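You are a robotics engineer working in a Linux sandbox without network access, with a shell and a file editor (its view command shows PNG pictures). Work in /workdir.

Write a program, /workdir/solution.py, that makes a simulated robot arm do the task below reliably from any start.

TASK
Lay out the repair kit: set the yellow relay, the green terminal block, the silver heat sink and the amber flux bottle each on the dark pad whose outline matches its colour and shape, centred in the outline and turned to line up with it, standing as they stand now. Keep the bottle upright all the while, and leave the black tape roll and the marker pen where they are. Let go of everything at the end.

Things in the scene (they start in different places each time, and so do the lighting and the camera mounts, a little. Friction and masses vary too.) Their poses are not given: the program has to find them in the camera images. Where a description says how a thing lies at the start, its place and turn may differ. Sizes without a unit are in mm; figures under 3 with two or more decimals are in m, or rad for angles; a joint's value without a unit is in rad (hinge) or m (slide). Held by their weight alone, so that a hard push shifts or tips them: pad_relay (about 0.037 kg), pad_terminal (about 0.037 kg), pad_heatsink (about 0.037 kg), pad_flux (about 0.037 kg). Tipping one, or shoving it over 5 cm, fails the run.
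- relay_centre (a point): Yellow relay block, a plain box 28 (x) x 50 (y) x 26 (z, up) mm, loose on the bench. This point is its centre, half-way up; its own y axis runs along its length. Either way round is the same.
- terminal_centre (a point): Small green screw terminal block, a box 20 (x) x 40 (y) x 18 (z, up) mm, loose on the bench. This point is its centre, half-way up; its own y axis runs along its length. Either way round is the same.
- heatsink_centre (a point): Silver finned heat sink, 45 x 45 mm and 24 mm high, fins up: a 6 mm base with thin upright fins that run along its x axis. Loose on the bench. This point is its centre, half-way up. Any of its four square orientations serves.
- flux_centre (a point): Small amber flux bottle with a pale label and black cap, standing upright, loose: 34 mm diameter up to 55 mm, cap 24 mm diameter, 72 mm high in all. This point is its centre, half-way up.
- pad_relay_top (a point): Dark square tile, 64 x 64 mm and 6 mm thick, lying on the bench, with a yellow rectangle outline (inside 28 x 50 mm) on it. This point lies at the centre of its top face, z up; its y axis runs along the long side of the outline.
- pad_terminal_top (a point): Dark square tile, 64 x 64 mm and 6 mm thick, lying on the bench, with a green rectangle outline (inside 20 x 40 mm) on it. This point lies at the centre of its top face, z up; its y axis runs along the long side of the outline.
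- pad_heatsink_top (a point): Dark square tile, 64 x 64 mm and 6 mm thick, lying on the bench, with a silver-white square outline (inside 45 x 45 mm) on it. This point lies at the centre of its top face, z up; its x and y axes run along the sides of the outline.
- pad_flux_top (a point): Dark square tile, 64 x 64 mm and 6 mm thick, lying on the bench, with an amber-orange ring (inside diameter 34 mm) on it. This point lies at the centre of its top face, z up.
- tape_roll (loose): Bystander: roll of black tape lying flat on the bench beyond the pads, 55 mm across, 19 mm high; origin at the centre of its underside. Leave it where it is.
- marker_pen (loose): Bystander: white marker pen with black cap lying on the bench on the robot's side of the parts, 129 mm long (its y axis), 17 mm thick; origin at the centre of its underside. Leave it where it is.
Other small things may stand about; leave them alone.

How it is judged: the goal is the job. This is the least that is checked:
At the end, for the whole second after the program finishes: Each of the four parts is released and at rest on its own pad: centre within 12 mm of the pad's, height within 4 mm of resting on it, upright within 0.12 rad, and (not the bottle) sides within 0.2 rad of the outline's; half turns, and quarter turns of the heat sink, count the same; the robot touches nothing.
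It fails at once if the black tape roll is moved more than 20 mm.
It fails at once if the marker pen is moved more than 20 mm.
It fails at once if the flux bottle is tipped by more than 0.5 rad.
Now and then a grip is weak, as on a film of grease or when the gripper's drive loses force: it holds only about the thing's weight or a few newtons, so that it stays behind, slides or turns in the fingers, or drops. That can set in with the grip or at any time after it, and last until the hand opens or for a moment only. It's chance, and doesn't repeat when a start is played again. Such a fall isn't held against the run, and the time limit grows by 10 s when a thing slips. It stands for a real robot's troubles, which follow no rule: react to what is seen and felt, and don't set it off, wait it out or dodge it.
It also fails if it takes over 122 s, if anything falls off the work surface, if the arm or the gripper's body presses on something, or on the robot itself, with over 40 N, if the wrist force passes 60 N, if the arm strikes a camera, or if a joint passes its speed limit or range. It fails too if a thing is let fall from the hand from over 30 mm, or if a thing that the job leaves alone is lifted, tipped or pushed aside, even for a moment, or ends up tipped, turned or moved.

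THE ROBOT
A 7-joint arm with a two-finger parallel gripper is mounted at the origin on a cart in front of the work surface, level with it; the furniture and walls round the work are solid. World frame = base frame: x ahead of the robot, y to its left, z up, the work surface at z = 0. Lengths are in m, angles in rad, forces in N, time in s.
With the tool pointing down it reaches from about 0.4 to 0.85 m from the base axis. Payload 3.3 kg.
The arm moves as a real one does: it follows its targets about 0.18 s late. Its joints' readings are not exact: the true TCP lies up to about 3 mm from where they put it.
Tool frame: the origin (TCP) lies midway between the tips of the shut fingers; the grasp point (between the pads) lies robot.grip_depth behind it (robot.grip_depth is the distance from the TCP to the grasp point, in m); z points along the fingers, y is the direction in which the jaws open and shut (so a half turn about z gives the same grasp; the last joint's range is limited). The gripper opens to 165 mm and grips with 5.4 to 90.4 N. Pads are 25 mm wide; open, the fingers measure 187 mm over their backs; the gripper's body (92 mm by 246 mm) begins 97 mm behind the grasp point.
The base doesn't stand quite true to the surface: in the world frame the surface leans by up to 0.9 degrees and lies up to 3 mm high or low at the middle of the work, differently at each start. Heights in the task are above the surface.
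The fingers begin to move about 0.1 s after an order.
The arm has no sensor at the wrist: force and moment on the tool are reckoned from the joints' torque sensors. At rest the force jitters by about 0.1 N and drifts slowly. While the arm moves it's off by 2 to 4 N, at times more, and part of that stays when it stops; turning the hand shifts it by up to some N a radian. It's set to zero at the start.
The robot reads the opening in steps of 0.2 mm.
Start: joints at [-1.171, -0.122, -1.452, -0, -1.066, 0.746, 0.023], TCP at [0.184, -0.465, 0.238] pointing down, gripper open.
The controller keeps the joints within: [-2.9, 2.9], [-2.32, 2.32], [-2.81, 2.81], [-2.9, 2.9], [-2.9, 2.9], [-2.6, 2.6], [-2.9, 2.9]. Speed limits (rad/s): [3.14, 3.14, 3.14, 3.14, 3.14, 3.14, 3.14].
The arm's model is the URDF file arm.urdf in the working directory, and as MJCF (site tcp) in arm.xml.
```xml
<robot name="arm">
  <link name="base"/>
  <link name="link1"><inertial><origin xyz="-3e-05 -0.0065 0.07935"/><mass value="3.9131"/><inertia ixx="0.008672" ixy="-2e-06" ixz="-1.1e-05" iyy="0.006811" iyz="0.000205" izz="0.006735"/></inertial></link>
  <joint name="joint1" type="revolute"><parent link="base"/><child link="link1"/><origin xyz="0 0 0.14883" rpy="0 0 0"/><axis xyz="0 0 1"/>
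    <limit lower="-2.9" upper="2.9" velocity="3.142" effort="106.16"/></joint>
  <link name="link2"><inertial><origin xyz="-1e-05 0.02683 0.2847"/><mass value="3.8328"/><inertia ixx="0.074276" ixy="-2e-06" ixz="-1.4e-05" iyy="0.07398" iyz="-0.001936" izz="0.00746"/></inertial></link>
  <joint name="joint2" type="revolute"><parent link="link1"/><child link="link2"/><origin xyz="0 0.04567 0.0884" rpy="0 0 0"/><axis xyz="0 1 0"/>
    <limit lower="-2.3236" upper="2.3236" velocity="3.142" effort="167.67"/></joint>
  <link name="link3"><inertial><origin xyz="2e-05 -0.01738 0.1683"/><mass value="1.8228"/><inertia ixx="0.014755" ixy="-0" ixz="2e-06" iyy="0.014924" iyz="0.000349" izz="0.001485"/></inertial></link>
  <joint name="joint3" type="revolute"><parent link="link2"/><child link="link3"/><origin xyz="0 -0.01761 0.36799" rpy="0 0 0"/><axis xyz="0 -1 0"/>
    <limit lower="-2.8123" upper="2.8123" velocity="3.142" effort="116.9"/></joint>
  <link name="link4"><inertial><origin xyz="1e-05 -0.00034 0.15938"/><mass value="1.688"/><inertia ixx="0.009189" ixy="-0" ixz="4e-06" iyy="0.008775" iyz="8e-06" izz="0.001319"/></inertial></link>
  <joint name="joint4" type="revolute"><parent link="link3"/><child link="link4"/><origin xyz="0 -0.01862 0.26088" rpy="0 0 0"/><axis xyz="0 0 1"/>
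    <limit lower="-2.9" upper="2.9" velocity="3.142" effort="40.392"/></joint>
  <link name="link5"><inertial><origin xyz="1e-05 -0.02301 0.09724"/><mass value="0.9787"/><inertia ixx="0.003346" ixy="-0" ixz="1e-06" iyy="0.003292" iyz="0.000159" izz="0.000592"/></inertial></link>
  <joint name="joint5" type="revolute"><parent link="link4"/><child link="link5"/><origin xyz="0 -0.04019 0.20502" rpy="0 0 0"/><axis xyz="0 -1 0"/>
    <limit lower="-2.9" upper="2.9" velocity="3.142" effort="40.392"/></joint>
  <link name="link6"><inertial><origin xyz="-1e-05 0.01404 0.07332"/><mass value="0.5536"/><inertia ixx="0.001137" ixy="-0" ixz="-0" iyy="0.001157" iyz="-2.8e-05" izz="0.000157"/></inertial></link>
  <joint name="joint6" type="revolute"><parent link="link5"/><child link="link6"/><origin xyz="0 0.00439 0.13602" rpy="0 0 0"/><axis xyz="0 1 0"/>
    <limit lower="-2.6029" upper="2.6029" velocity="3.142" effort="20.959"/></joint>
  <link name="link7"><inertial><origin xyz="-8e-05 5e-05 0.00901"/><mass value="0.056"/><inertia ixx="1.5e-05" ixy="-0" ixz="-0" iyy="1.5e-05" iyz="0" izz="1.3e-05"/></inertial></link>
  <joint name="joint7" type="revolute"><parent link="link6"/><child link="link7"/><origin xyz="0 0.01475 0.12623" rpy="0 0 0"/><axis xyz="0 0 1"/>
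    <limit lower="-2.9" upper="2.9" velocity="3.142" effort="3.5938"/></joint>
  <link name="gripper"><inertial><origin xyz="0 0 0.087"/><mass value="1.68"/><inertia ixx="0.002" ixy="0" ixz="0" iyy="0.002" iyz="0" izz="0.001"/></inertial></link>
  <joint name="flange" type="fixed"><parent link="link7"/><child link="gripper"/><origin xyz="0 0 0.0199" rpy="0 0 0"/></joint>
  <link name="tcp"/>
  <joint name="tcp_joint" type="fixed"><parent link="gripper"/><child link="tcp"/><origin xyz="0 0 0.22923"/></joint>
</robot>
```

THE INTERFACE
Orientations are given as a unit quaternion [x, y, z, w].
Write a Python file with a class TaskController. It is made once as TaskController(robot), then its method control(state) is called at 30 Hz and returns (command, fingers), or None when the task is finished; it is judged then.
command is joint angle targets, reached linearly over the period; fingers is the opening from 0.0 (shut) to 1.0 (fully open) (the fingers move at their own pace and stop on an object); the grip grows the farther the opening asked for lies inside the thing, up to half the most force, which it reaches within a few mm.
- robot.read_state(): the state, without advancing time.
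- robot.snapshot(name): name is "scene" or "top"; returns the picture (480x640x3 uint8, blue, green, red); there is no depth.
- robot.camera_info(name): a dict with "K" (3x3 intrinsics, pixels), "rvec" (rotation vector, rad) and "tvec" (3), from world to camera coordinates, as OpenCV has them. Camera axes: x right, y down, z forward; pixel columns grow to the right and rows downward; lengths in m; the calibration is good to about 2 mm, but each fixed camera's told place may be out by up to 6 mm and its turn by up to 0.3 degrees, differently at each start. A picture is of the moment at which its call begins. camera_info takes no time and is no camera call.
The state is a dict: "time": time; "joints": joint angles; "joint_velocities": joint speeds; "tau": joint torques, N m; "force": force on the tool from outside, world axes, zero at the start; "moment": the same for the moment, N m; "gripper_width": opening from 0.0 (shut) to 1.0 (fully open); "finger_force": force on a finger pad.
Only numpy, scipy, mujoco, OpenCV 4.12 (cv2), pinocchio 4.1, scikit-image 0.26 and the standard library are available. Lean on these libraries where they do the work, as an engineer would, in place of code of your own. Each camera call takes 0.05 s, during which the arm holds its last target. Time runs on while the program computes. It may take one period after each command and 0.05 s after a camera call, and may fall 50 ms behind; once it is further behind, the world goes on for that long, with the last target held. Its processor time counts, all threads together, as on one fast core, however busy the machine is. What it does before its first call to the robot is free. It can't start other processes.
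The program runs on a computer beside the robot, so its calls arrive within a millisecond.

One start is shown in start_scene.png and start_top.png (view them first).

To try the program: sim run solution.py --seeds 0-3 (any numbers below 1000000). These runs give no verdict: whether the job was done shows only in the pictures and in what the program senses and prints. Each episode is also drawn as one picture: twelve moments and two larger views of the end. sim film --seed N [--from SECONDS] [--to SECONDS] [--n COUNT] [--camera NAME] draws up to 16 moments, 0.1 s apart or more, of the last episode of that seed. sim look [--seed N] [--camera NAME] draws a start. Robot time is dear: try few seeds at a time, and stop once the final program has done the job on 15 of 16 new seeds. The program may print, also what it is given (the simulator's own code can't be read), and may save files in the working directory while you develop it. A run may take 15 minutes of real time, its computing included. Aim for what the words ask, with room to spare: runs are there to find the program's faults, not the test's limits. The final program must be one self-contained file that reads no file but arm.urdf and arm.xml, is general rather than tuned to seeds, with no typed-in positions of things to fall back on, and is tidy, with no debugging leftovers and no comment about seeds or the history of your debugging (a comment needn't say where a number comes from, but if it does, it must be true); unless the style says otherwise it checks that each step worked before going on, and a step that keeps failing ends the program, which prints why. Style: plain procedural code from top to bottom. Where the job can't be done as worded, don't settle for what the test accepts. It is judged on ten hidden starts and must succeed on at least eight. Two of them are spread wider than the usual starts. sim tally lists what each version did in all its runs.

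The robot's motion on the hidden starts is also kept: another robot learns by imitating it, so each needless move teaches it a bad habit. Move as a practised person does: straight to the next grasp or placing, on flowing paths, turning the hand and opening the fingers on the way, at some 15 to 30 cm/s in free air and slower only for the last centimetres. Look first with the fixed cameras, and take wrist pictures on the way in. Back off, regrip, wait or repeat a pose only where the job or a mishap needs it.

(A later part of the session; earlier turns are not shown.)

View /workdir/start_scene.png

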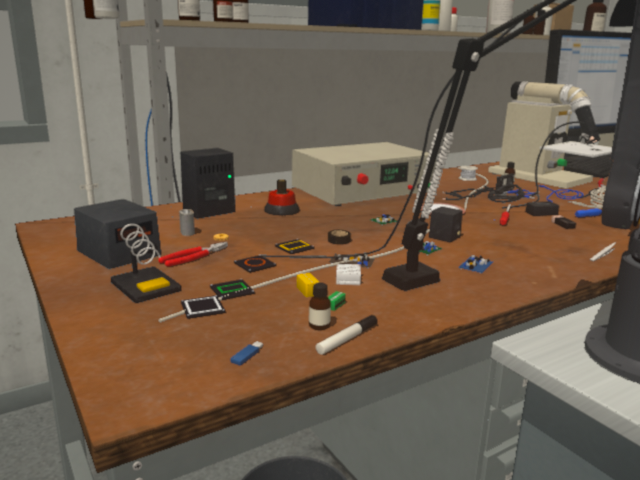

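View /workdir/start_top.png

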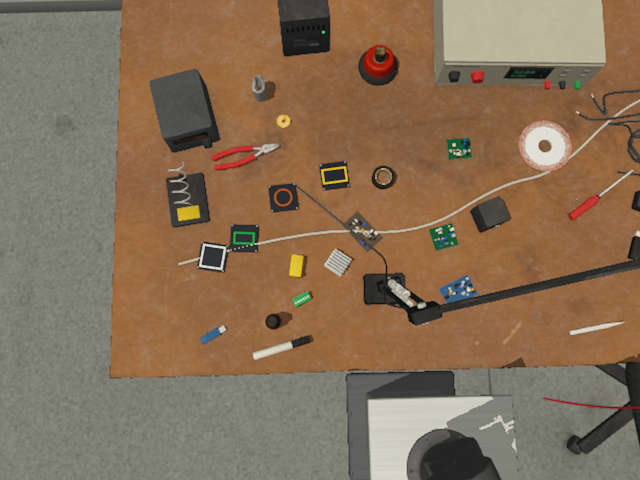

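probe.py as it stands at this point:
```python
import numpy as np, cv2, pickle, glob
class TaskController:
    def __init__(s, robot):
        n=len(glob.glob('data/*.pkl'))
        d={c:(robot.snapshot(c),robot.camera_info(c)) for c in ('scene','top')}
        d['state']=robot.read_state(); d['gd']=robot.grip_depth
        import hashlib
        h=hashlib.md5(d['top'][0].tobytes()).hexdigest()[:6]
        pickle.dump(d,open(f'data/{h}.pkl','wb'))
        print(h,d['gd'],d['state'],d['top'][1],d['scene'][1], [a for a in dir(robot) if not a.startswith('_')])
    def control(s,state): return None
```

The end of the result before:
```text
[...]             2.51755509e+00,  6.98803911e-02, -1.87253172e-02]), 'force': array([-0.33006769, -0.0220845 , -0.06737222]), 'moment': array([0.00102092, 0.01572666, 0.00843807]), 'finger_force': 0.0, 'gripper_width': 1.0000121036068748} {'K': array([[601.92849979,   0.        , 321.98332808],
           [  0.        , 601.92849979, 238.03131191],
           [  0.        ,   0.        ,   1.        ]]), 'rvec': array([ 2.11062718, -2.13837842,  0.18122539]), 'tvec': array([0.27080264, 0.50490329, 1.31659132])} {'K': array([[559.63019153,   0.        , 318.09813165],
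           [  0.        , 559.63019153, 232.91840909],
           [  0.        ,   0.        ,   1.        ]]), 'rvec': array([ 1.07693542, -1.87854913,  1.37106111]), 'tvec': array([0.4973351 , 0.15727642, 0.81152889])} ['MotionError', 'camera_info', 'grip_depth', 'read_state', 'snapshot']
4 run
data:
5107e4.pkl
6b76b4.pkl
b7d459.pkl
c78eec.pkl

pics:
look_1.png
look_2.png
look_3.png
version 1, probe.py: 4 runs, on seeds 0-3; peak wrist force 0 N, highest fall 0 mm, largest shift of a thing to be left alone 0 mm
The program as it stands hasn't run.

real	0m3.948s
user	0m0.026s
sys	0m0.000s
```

```bash
cd /workdir; sim run probe.py --seeds 4-19 | grep -E '^    [0-9a-f]{6} ' | cut -c5-10 > h.txt; i=0; for h in b7d459 5107e4 6b76b4 c78eec $(cat h.txt); do mv data/$h.pkl data/s$i.pkl; i=$((i+1)); done; ls data
cat > ortho.py <<'E'
import numpy as np, cv2, pickle
def ortho(img,ci,z=0.0,x0=0.3,x1=0.95,y0=-0.05,y1=0.65,res=0.001):
    X,Y=np.meshgrid(np.arange(x1,x0,-res),np.arange(y1,y0,-res),indexing='ij')
    P=np.stack([X,Y,np.full_like(X,z)],-1)
    R=cv2.Rodrigues(ci['rvec'])[0]
    c=(P@R.T+ci['tvec'])@ci['K'].T
    uv=(c[...,:2]/c[...,2:]).astype(np.float32)
    return cv2.remap(img,uv[...,0],uv[...,1],cv2.INTER_CUBIC)
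if __name__=='__main__':
  for k in range(0,20,6):
    ims=[]
    for s in range(k,k+6):
        d=pickle.load(open(f'data/s{s%20}.pkl','rb'))
        o=ortho(*d['top'])
        for x in np.arange(0.4,0.95,0.1): cv2.putText(o,'%.1f'%x,(0,int((0.95-x)*1000)),0,0.5,(255,255,255)); cv2.line(o,(0,int((0.95-x)*1000)),(30,int((0.95-x)*1000)),(255,255,255))
        for y in np.arange(0,0.65,0.1): cv2.putText(o,'%.1f'%y,(int((0.65-y)*1000),640),0,0.5,(255,255,255)); cv2.line(o,(int((0.65-y)*1000),620),(int((0.65-y)*1000),650),(255,255,255))
        ims.append(o)
        for c in ('top','scene'):
            R=cv2.Rodrigues(d[c][1]['rvec'])[0]; print(s,c,np.round(-R.T@d[c][1]['tvec'],3),end=' ')
        print()
    cv2.imwrite(f'pics/o{k}.png',np.vstack([np.hstack(ims[:3]),np.hstack(ims[3:])]))
E
python3 ortho.py
```

```text
s0.pkl
s1.pkl
s10.pkl
s11.pkl
s12.pkl
s13.pkl
s14.pkl
s15.pkl
s16.pkl
s17.pkl
s18.pkl
s19.pkl
s2.pkl
s3.pkl
s4.pkl
s5.pkl
s6.pkl
s7.pkl
s8.pkl
s9.pkl
0 top [0.287 0.268 1.377] 0 scene [-0.361  0.788  0.404] 
1 top [0.303 0.27  1.372] 1 scene [-0.34   0.811  0.409] 
2 top [0.269 0.247 1.397] 2 scene [-0.367  0.787  0.408] 
3 top [0.267 0.255 1.388] 3 scene [-0.362  0.801  0.396] 
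4 top [0.3   0.271 1.371] 4 scene [-0.346  0.815  0.43 ] 
5 top [0.263 0.249 1.396] 5 scene [-0.354  0.814  0.404] 
6 top [0.285 0.245 1.402] 6 scene [-0.339  0.819  0.435] 
7 top [0.278 0.261 1.366] 7 scene [-0.378  0.794  0.395] 
8 top [0.269 0.275 1.389] 8 scene [-0.374  0.812  0.42 ] 
9 top [0.274 0.27  1.395] 9 scene [-0.361  0.826  0.402] 
10 top [0.289 0.256 1.404] 10 scene [-0.37   0.811  0.409] 
11 top [0.256 0.272 1.363] 11 scene [-0.376  0.818  0.407] 
12 top [0.253 0.27  1.398] 12 scene [-0.349  0.81   0.401] 
13 top [0.298 0.248 1.378] 13 scene [-0.353  0.808  0.408] 
14 top [0.253 0.271 1.366] 14 scene [-0.358  0.81   0.386] 
15 top [0.262 0.236 1.364] 15 scene [-0.381  0.8    0.395] 
16 top [0.263 0.271 1.402] 16 scene [-0.364  0.789  0.415] 
17 top [0.279 0.259 1.366] 17 scene [-0.355  0.794  0.405] 
18 top [0.24  0.252 1.391] 18 scene [-0.36   0.803  0.409] 
19 top [0.256 0.247 1.394] 19 scene [-0.36   0.784  0.409] 
20 top [0.287 0.268 1.377] 20 scene [-0.361  0.788  0.404] 
21 top [0.303 0.27  1.372] 21 scene [-0.34   0.811  0.409] 
22 top [0.269 0.247 1.397] 22 scene [-0.367  0.787  0.408] 
23 top [0.267 0.255 1.388] 23 scene [-0.362  0.801  0.396]
```

View /workdir/pics/o0.png

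View /workdir/pics/o6.png

View /workdir/pics/o12.png

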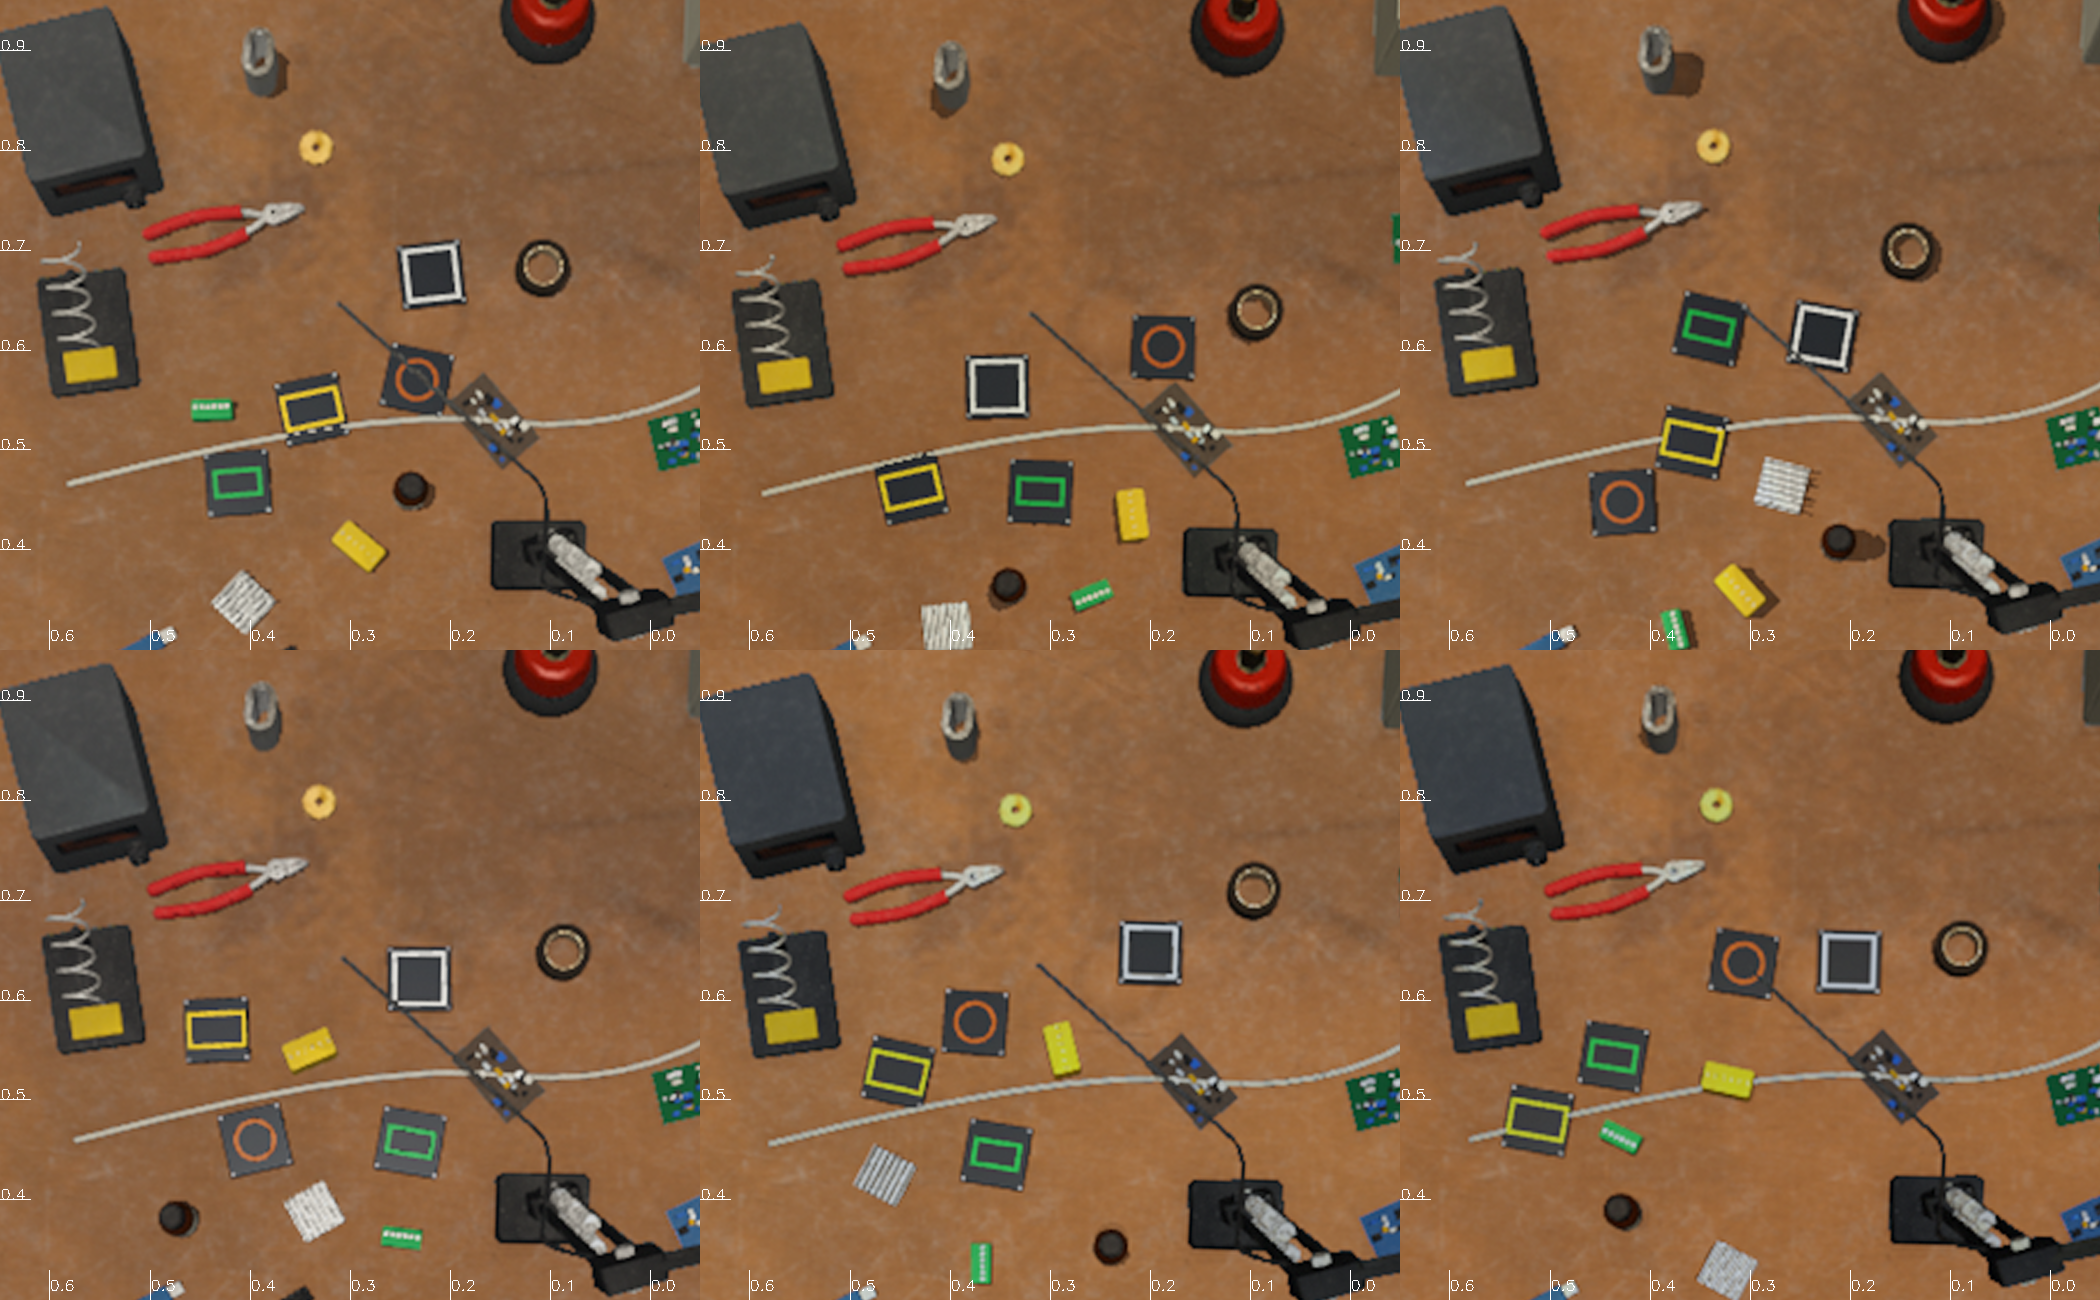

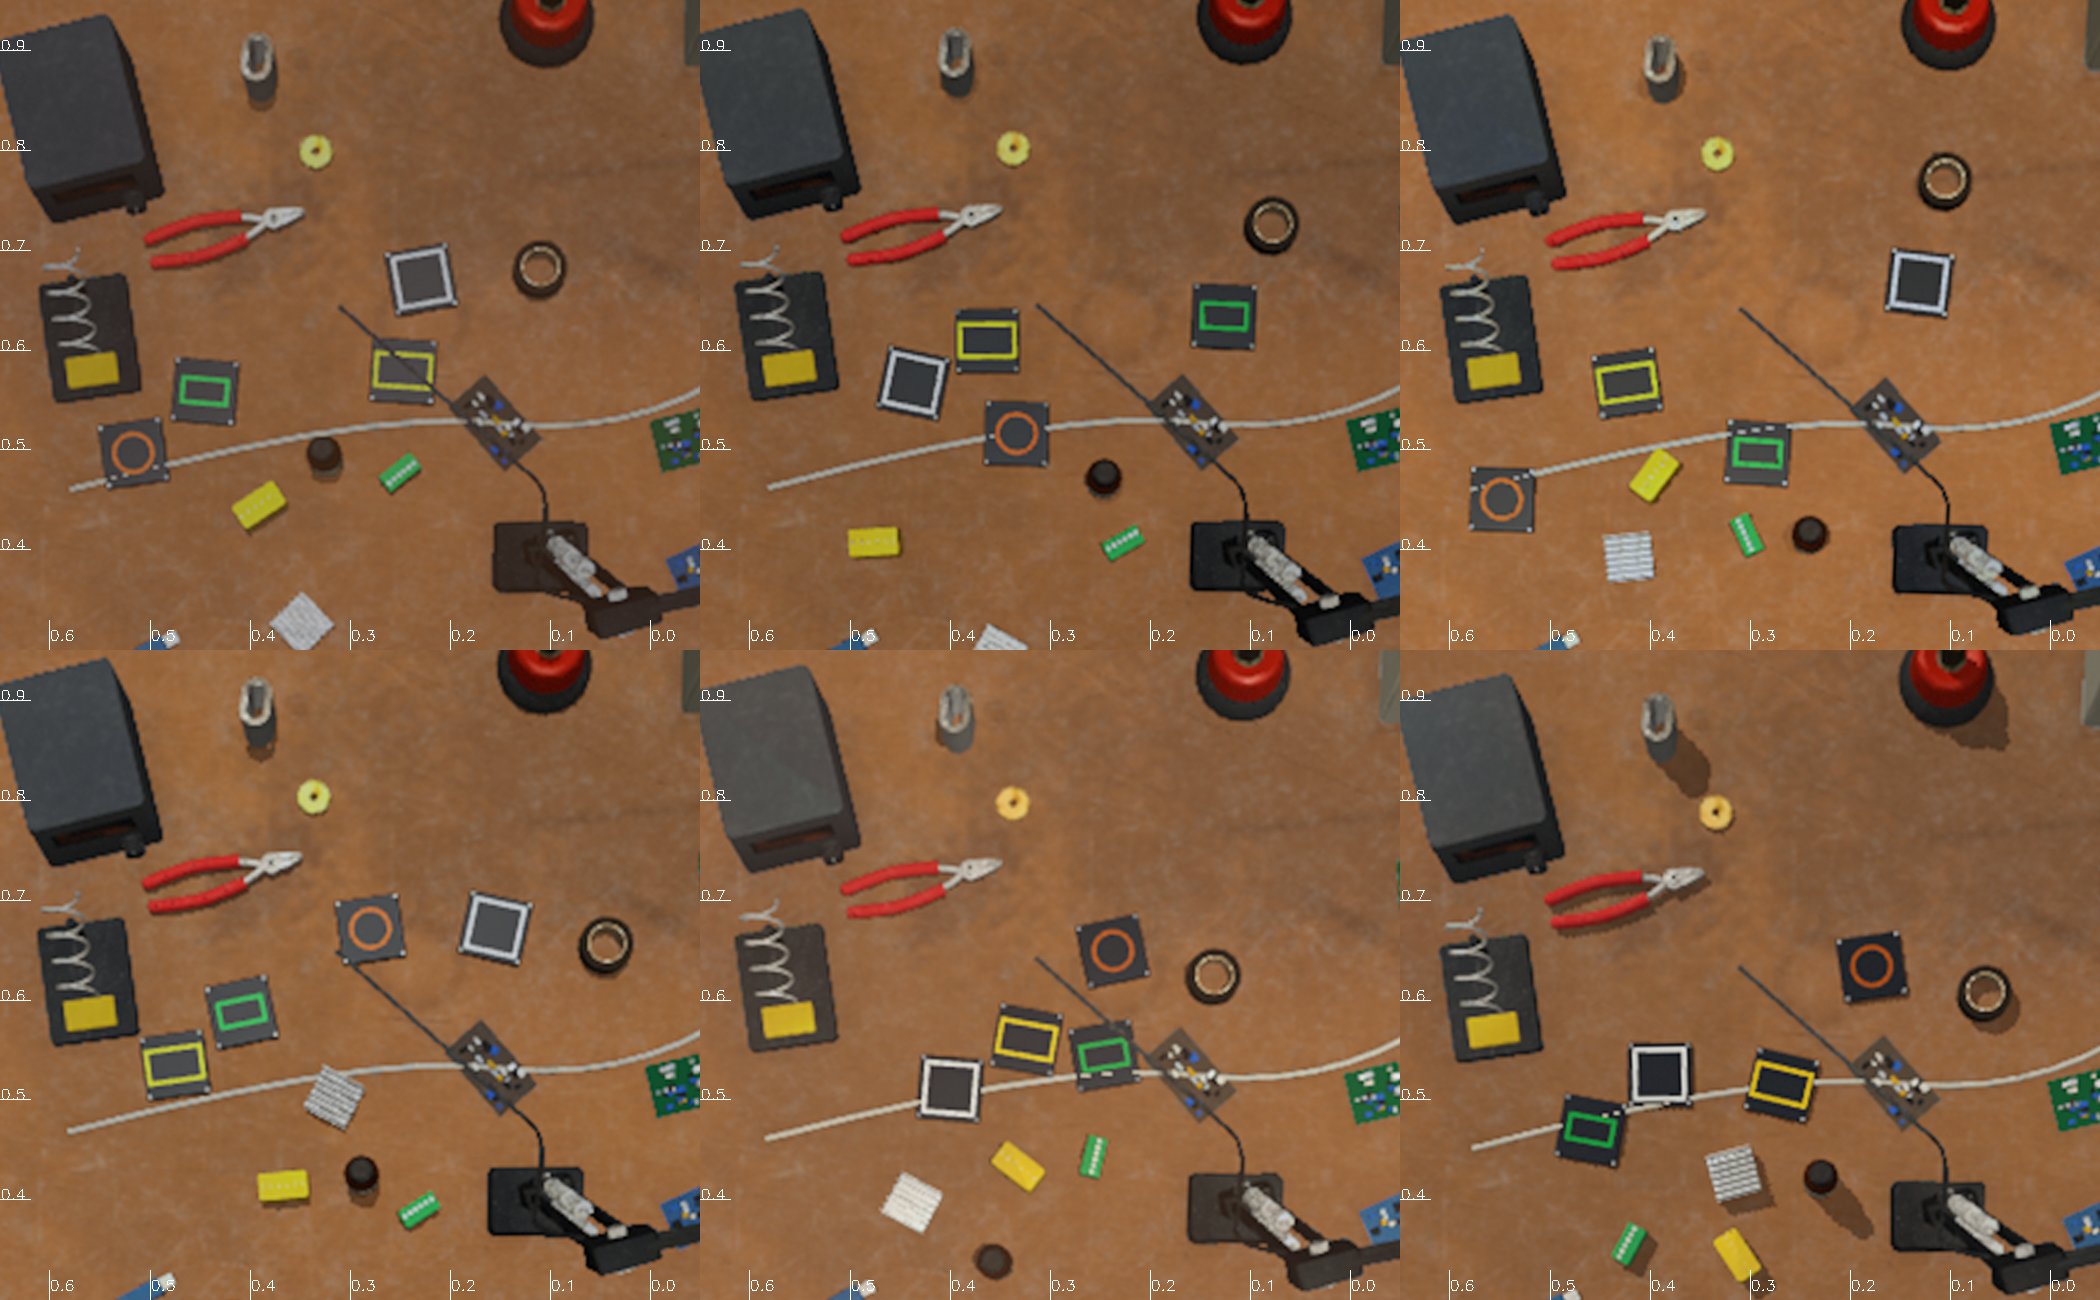

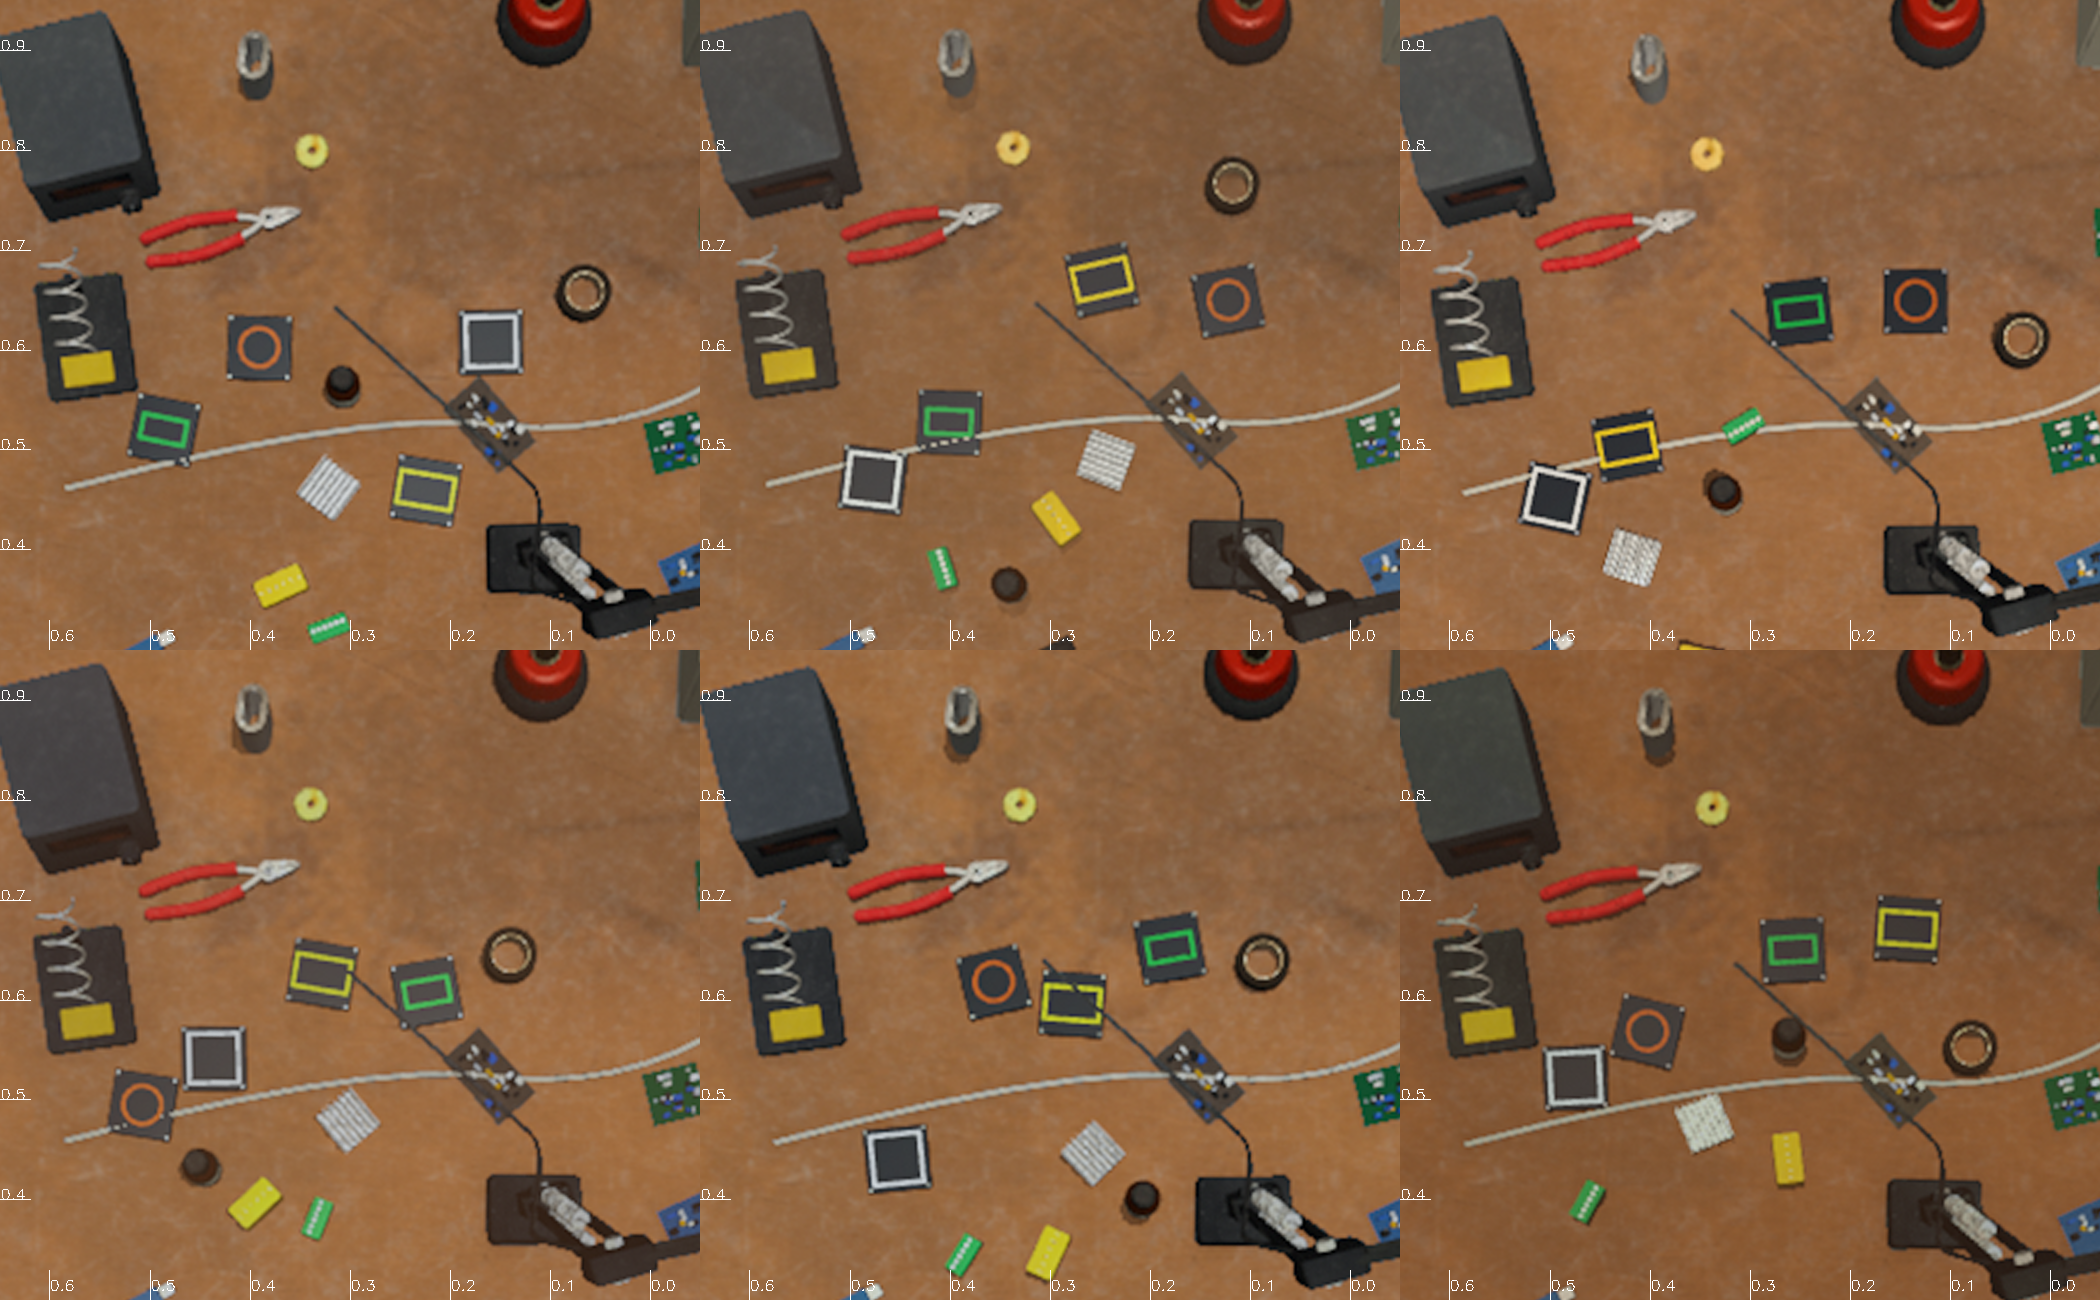

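```bash
cd /workdir; sim look --seed 0 --camera foo; python3 -c "
import pickle,cv2,numpy as np
d=pickle.load(open('data/s0.pkl','rb'))
cv2.imwrite('pics/a.png',cv2.resize(d['scene'][0],None,fx=3,fy=3,interpolation=cv2.INTER_CUBIC))
cv2.imwrite('pics/b.png',cv2.resize(d['top'][0],None,fx=3,fy=3,interpolation=cv2.INTER_CUBIC))
"; sim film --seed 0; ls pics
```

View /workdir/pics/a.png

View /workdir/pics/b.png

```text
picture: /workdir/pics/part_0_0.png
a.png
b.png
look_1.png
look_2.png
look_3.png
o0.png
o12.png
o18.png
o6.png
part_0_0.png
refused: cameras: scene, top
```

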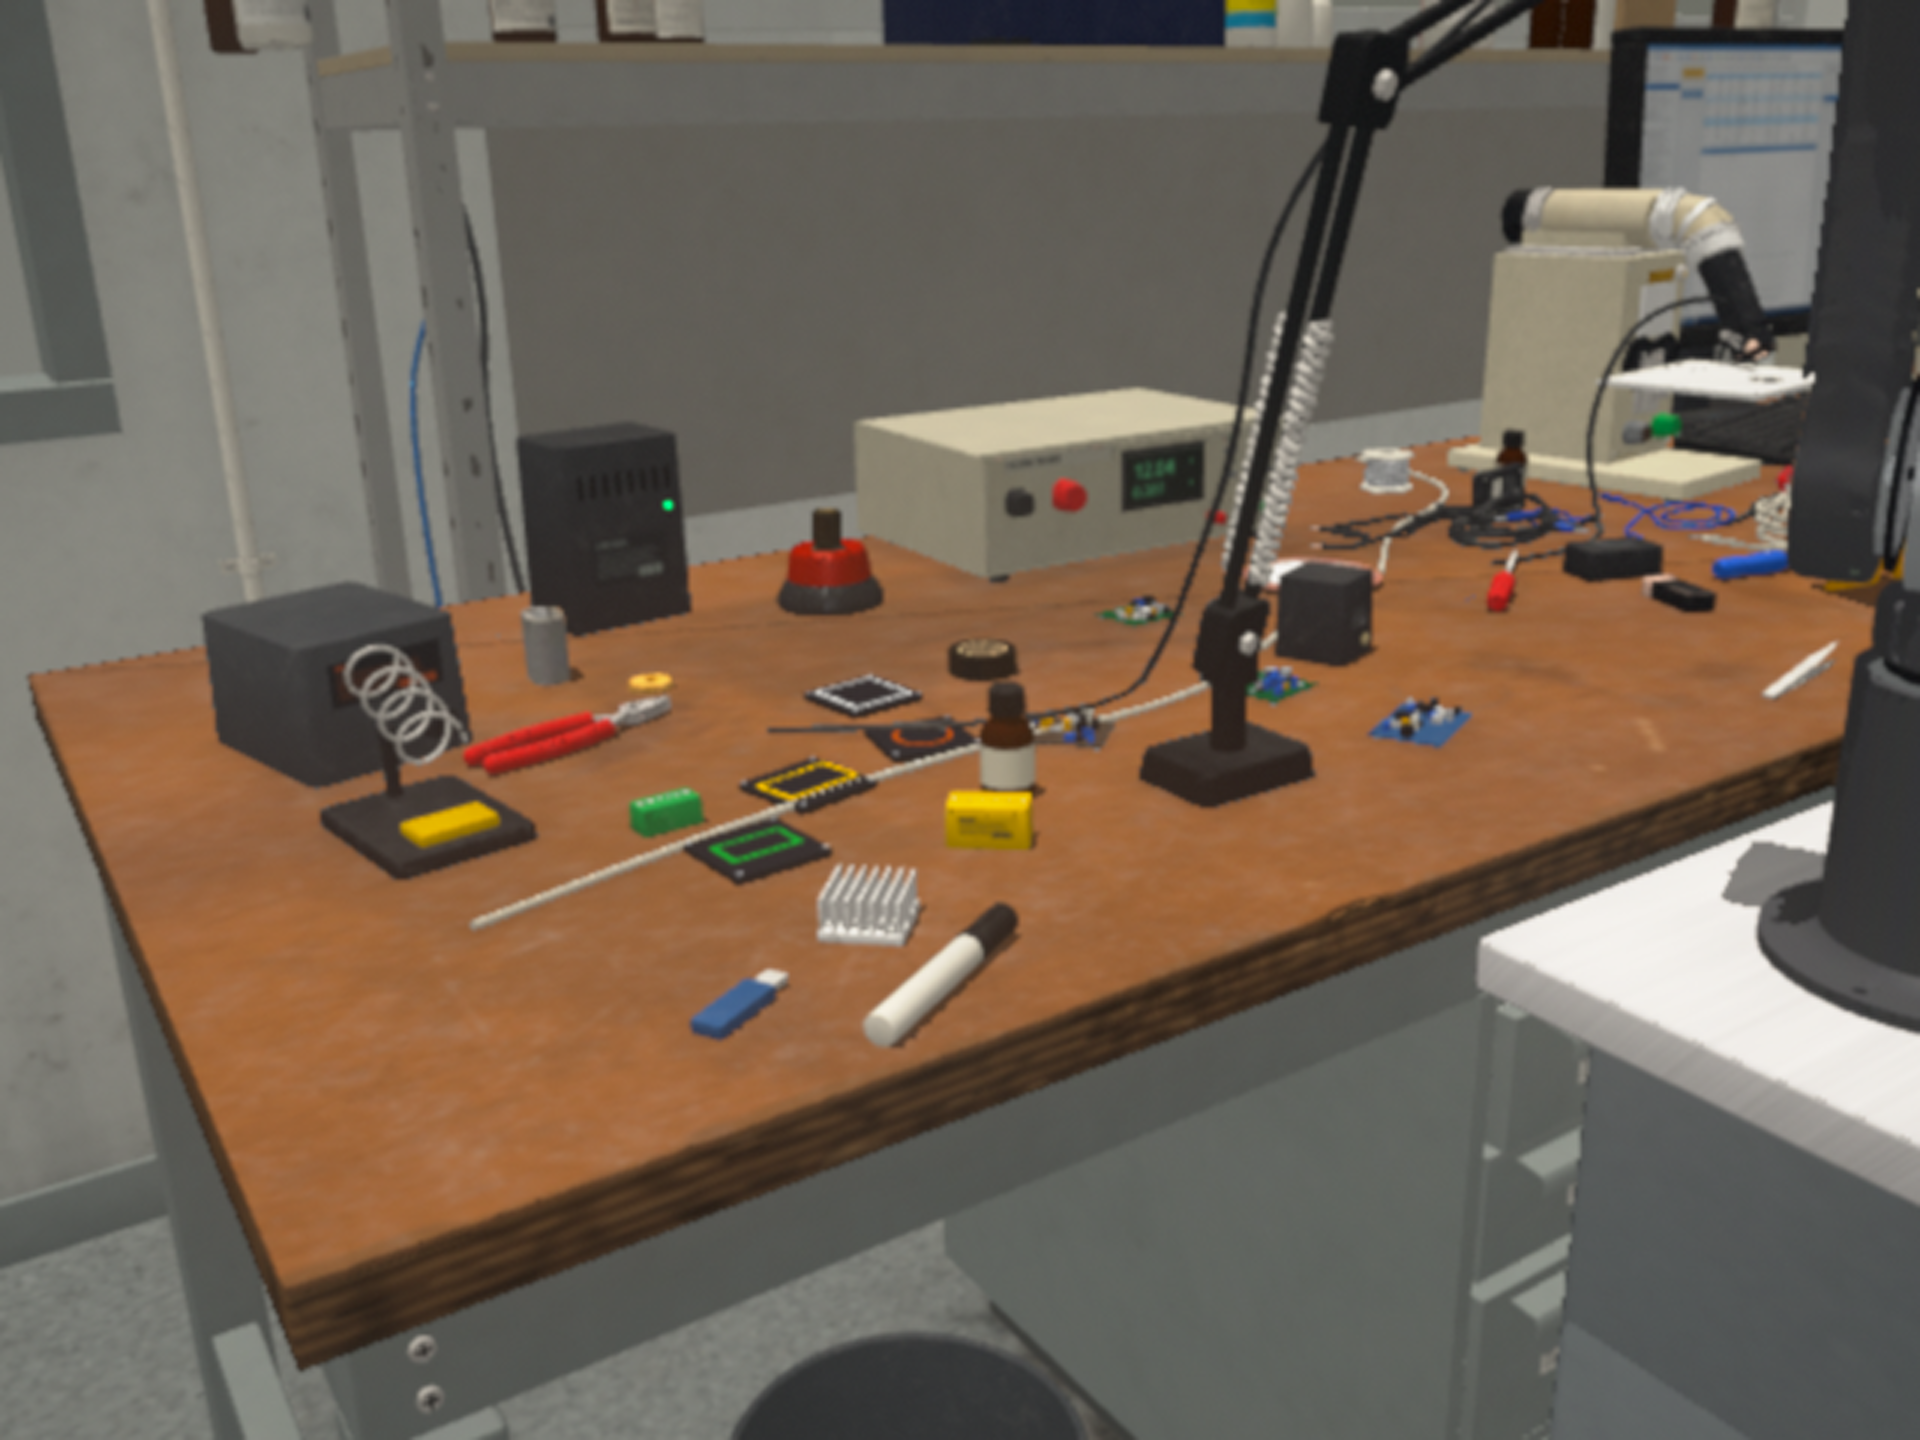

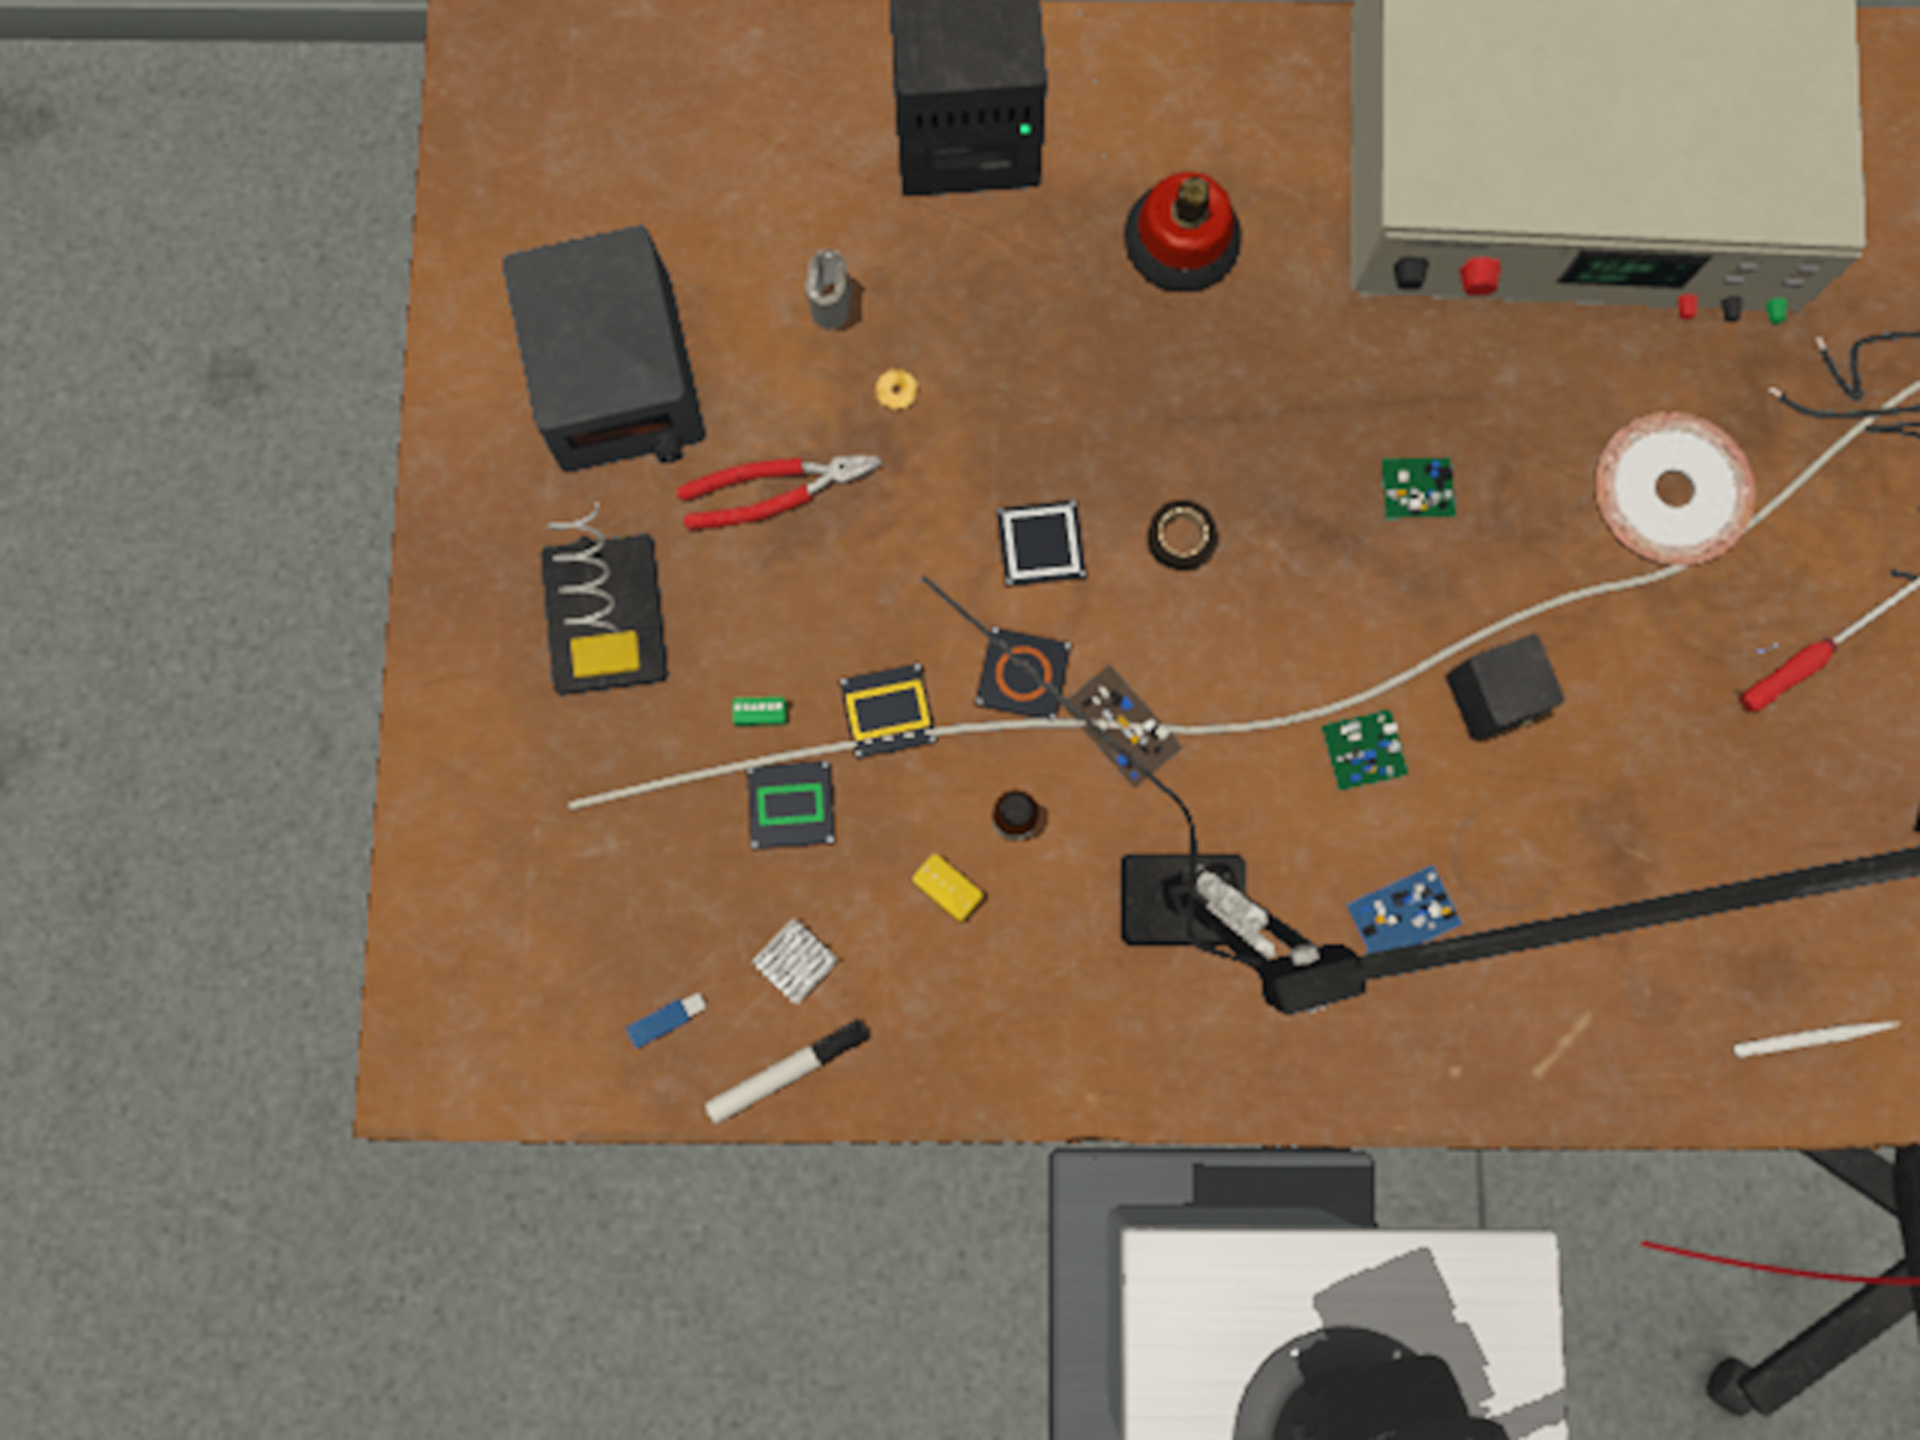

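```bash
cd /workdir; cat > tri.py <<'E'
import pickle,cv2,numpy as np
d=pickle.load(open('data/s0.pkl','rb'))
def ray(c,uv):
    ci=d[c][1];R=cv2.Rodrigues(ci['rvec'])[0];o=-R.T@ci['tvec']
    v=R.T@np.linalg.inv(ci['K'])@np.array([(uv[0]+.5)/3-.5,(uv[1]+.5)/3-.5,1]);return o,v/np.linalg.norm(v)
def tri(a,b):
    o,v=ray('scene',a);p,w=ray('top',b)
    s=np.linalg.lstsq(np.c_[v,-w],p-o,rcond=None)[0]
    return np.round((o+s[0]*v+p+s[1]*w)/2,3),round(np.linalg.norm(o+s[0]*v-p-s[1]*w),4)
print('elbow',tri((1365,50),(1315,980)))
print('elbow bolt',tri((1385,85),(1320,1000)))
print('low',tri((1235,610),(1195,890)))
for t in np.linspace(0,1,11):
    print('boom',t,tri((1520,5),(1360+t*560,965-t*105)))
print('spring',tri((380,650),(570,525)))
def pl(c,uv,z=0):
    o,v=ray(c,uv);return np.round(o+v*(z-o[2])/v[2],3)
for uv in[(1125,857),(1245,857),(1125,942)]: print(pl('top',uv,.02))
for z in (.4,.5,.6,.7): print(z,pl('top',(1920,860),z))
print('station',tri((305,648),(545,425)),tri((450,610),(690,395)))
print('edge',pl('top',(355,1138)),pl('top',(1900,1148)))
print('pcb',tri((1085,712),(1125,703)))
E
python3 tri.py
```

View /workdir/pics/part_0_0.png

```text
elbow (array([0.317, 0.09 , 0.43 ]), np.float64(0.008))
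elbow bolt (array([0.307, 0.085, 0.412]), np.float64(0.0081))
low (array([0.389, 0.111, 0.111]), np.float64(0.0131))
boom 0.0 (array([0.297, 0.048, 0.445]), np.float64(0.0769))
boom 0.1 (array([0.308, 0.024, 0.447]), np.float64(0.0629))
boom 0.2 (array([ 0.319, -0.   ,  0.448]), np.float64(0.049))
boom 0.30000000000000004 (array([ 0.329, -0.024,  0.45 ]), np.float64(0.0351))
boom 0.4 (array([ 0.34 , -0.047,  0.452]), np.float64(0.0213))
boom 0.5 (array([ 0.35 , -0.071,  0.454]), np.float64(0.0075))
boom 0.6000000000000001 (array([ 0.361, -0.094,  0.457]), np.float64(0.0061))
boom 0.7000000000000001 (array([ 0.371, -0.117,  0.459]), np.float64(0.0197))
boom 0.8 (array([ 0.381, -0.14 ,  0.462]), np.float64(0.0332))
boom 0.9 (array([ 0.391, -0.162,  0.464]), np.float64(0.0466))
boom 1.0 (array([ 0.401, -0.184,  0.467]), np.float64(0.0598))
spring (array([0.655, 0.561, 0.111]), np.float64(0.0103))
[0.425 0.158 0.02 ]
[0.425 0.067 0.02 ]
[0.362 0.158 0.02 ]
0.4 [ 0.386 -0.241  0.4  ]
0.5 [ 0.376 -0.189  0.5  ]
0.6 [ 0.365 -0.137  0.6  ]
0.7 [ 0.355 -0.085  0.7  ]
station (array([0.737, 0.587, 0.097]), np.float64(0.0077)) (array([0.761, 0.482, 0.097]), np.float64(0.0024))
edge [0.216 0.732 0.   ] [ 0.212 -0.415  0.   ]
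pcb (array([0.531, 0.138, 0.011]), np.float64(0.0432))
```

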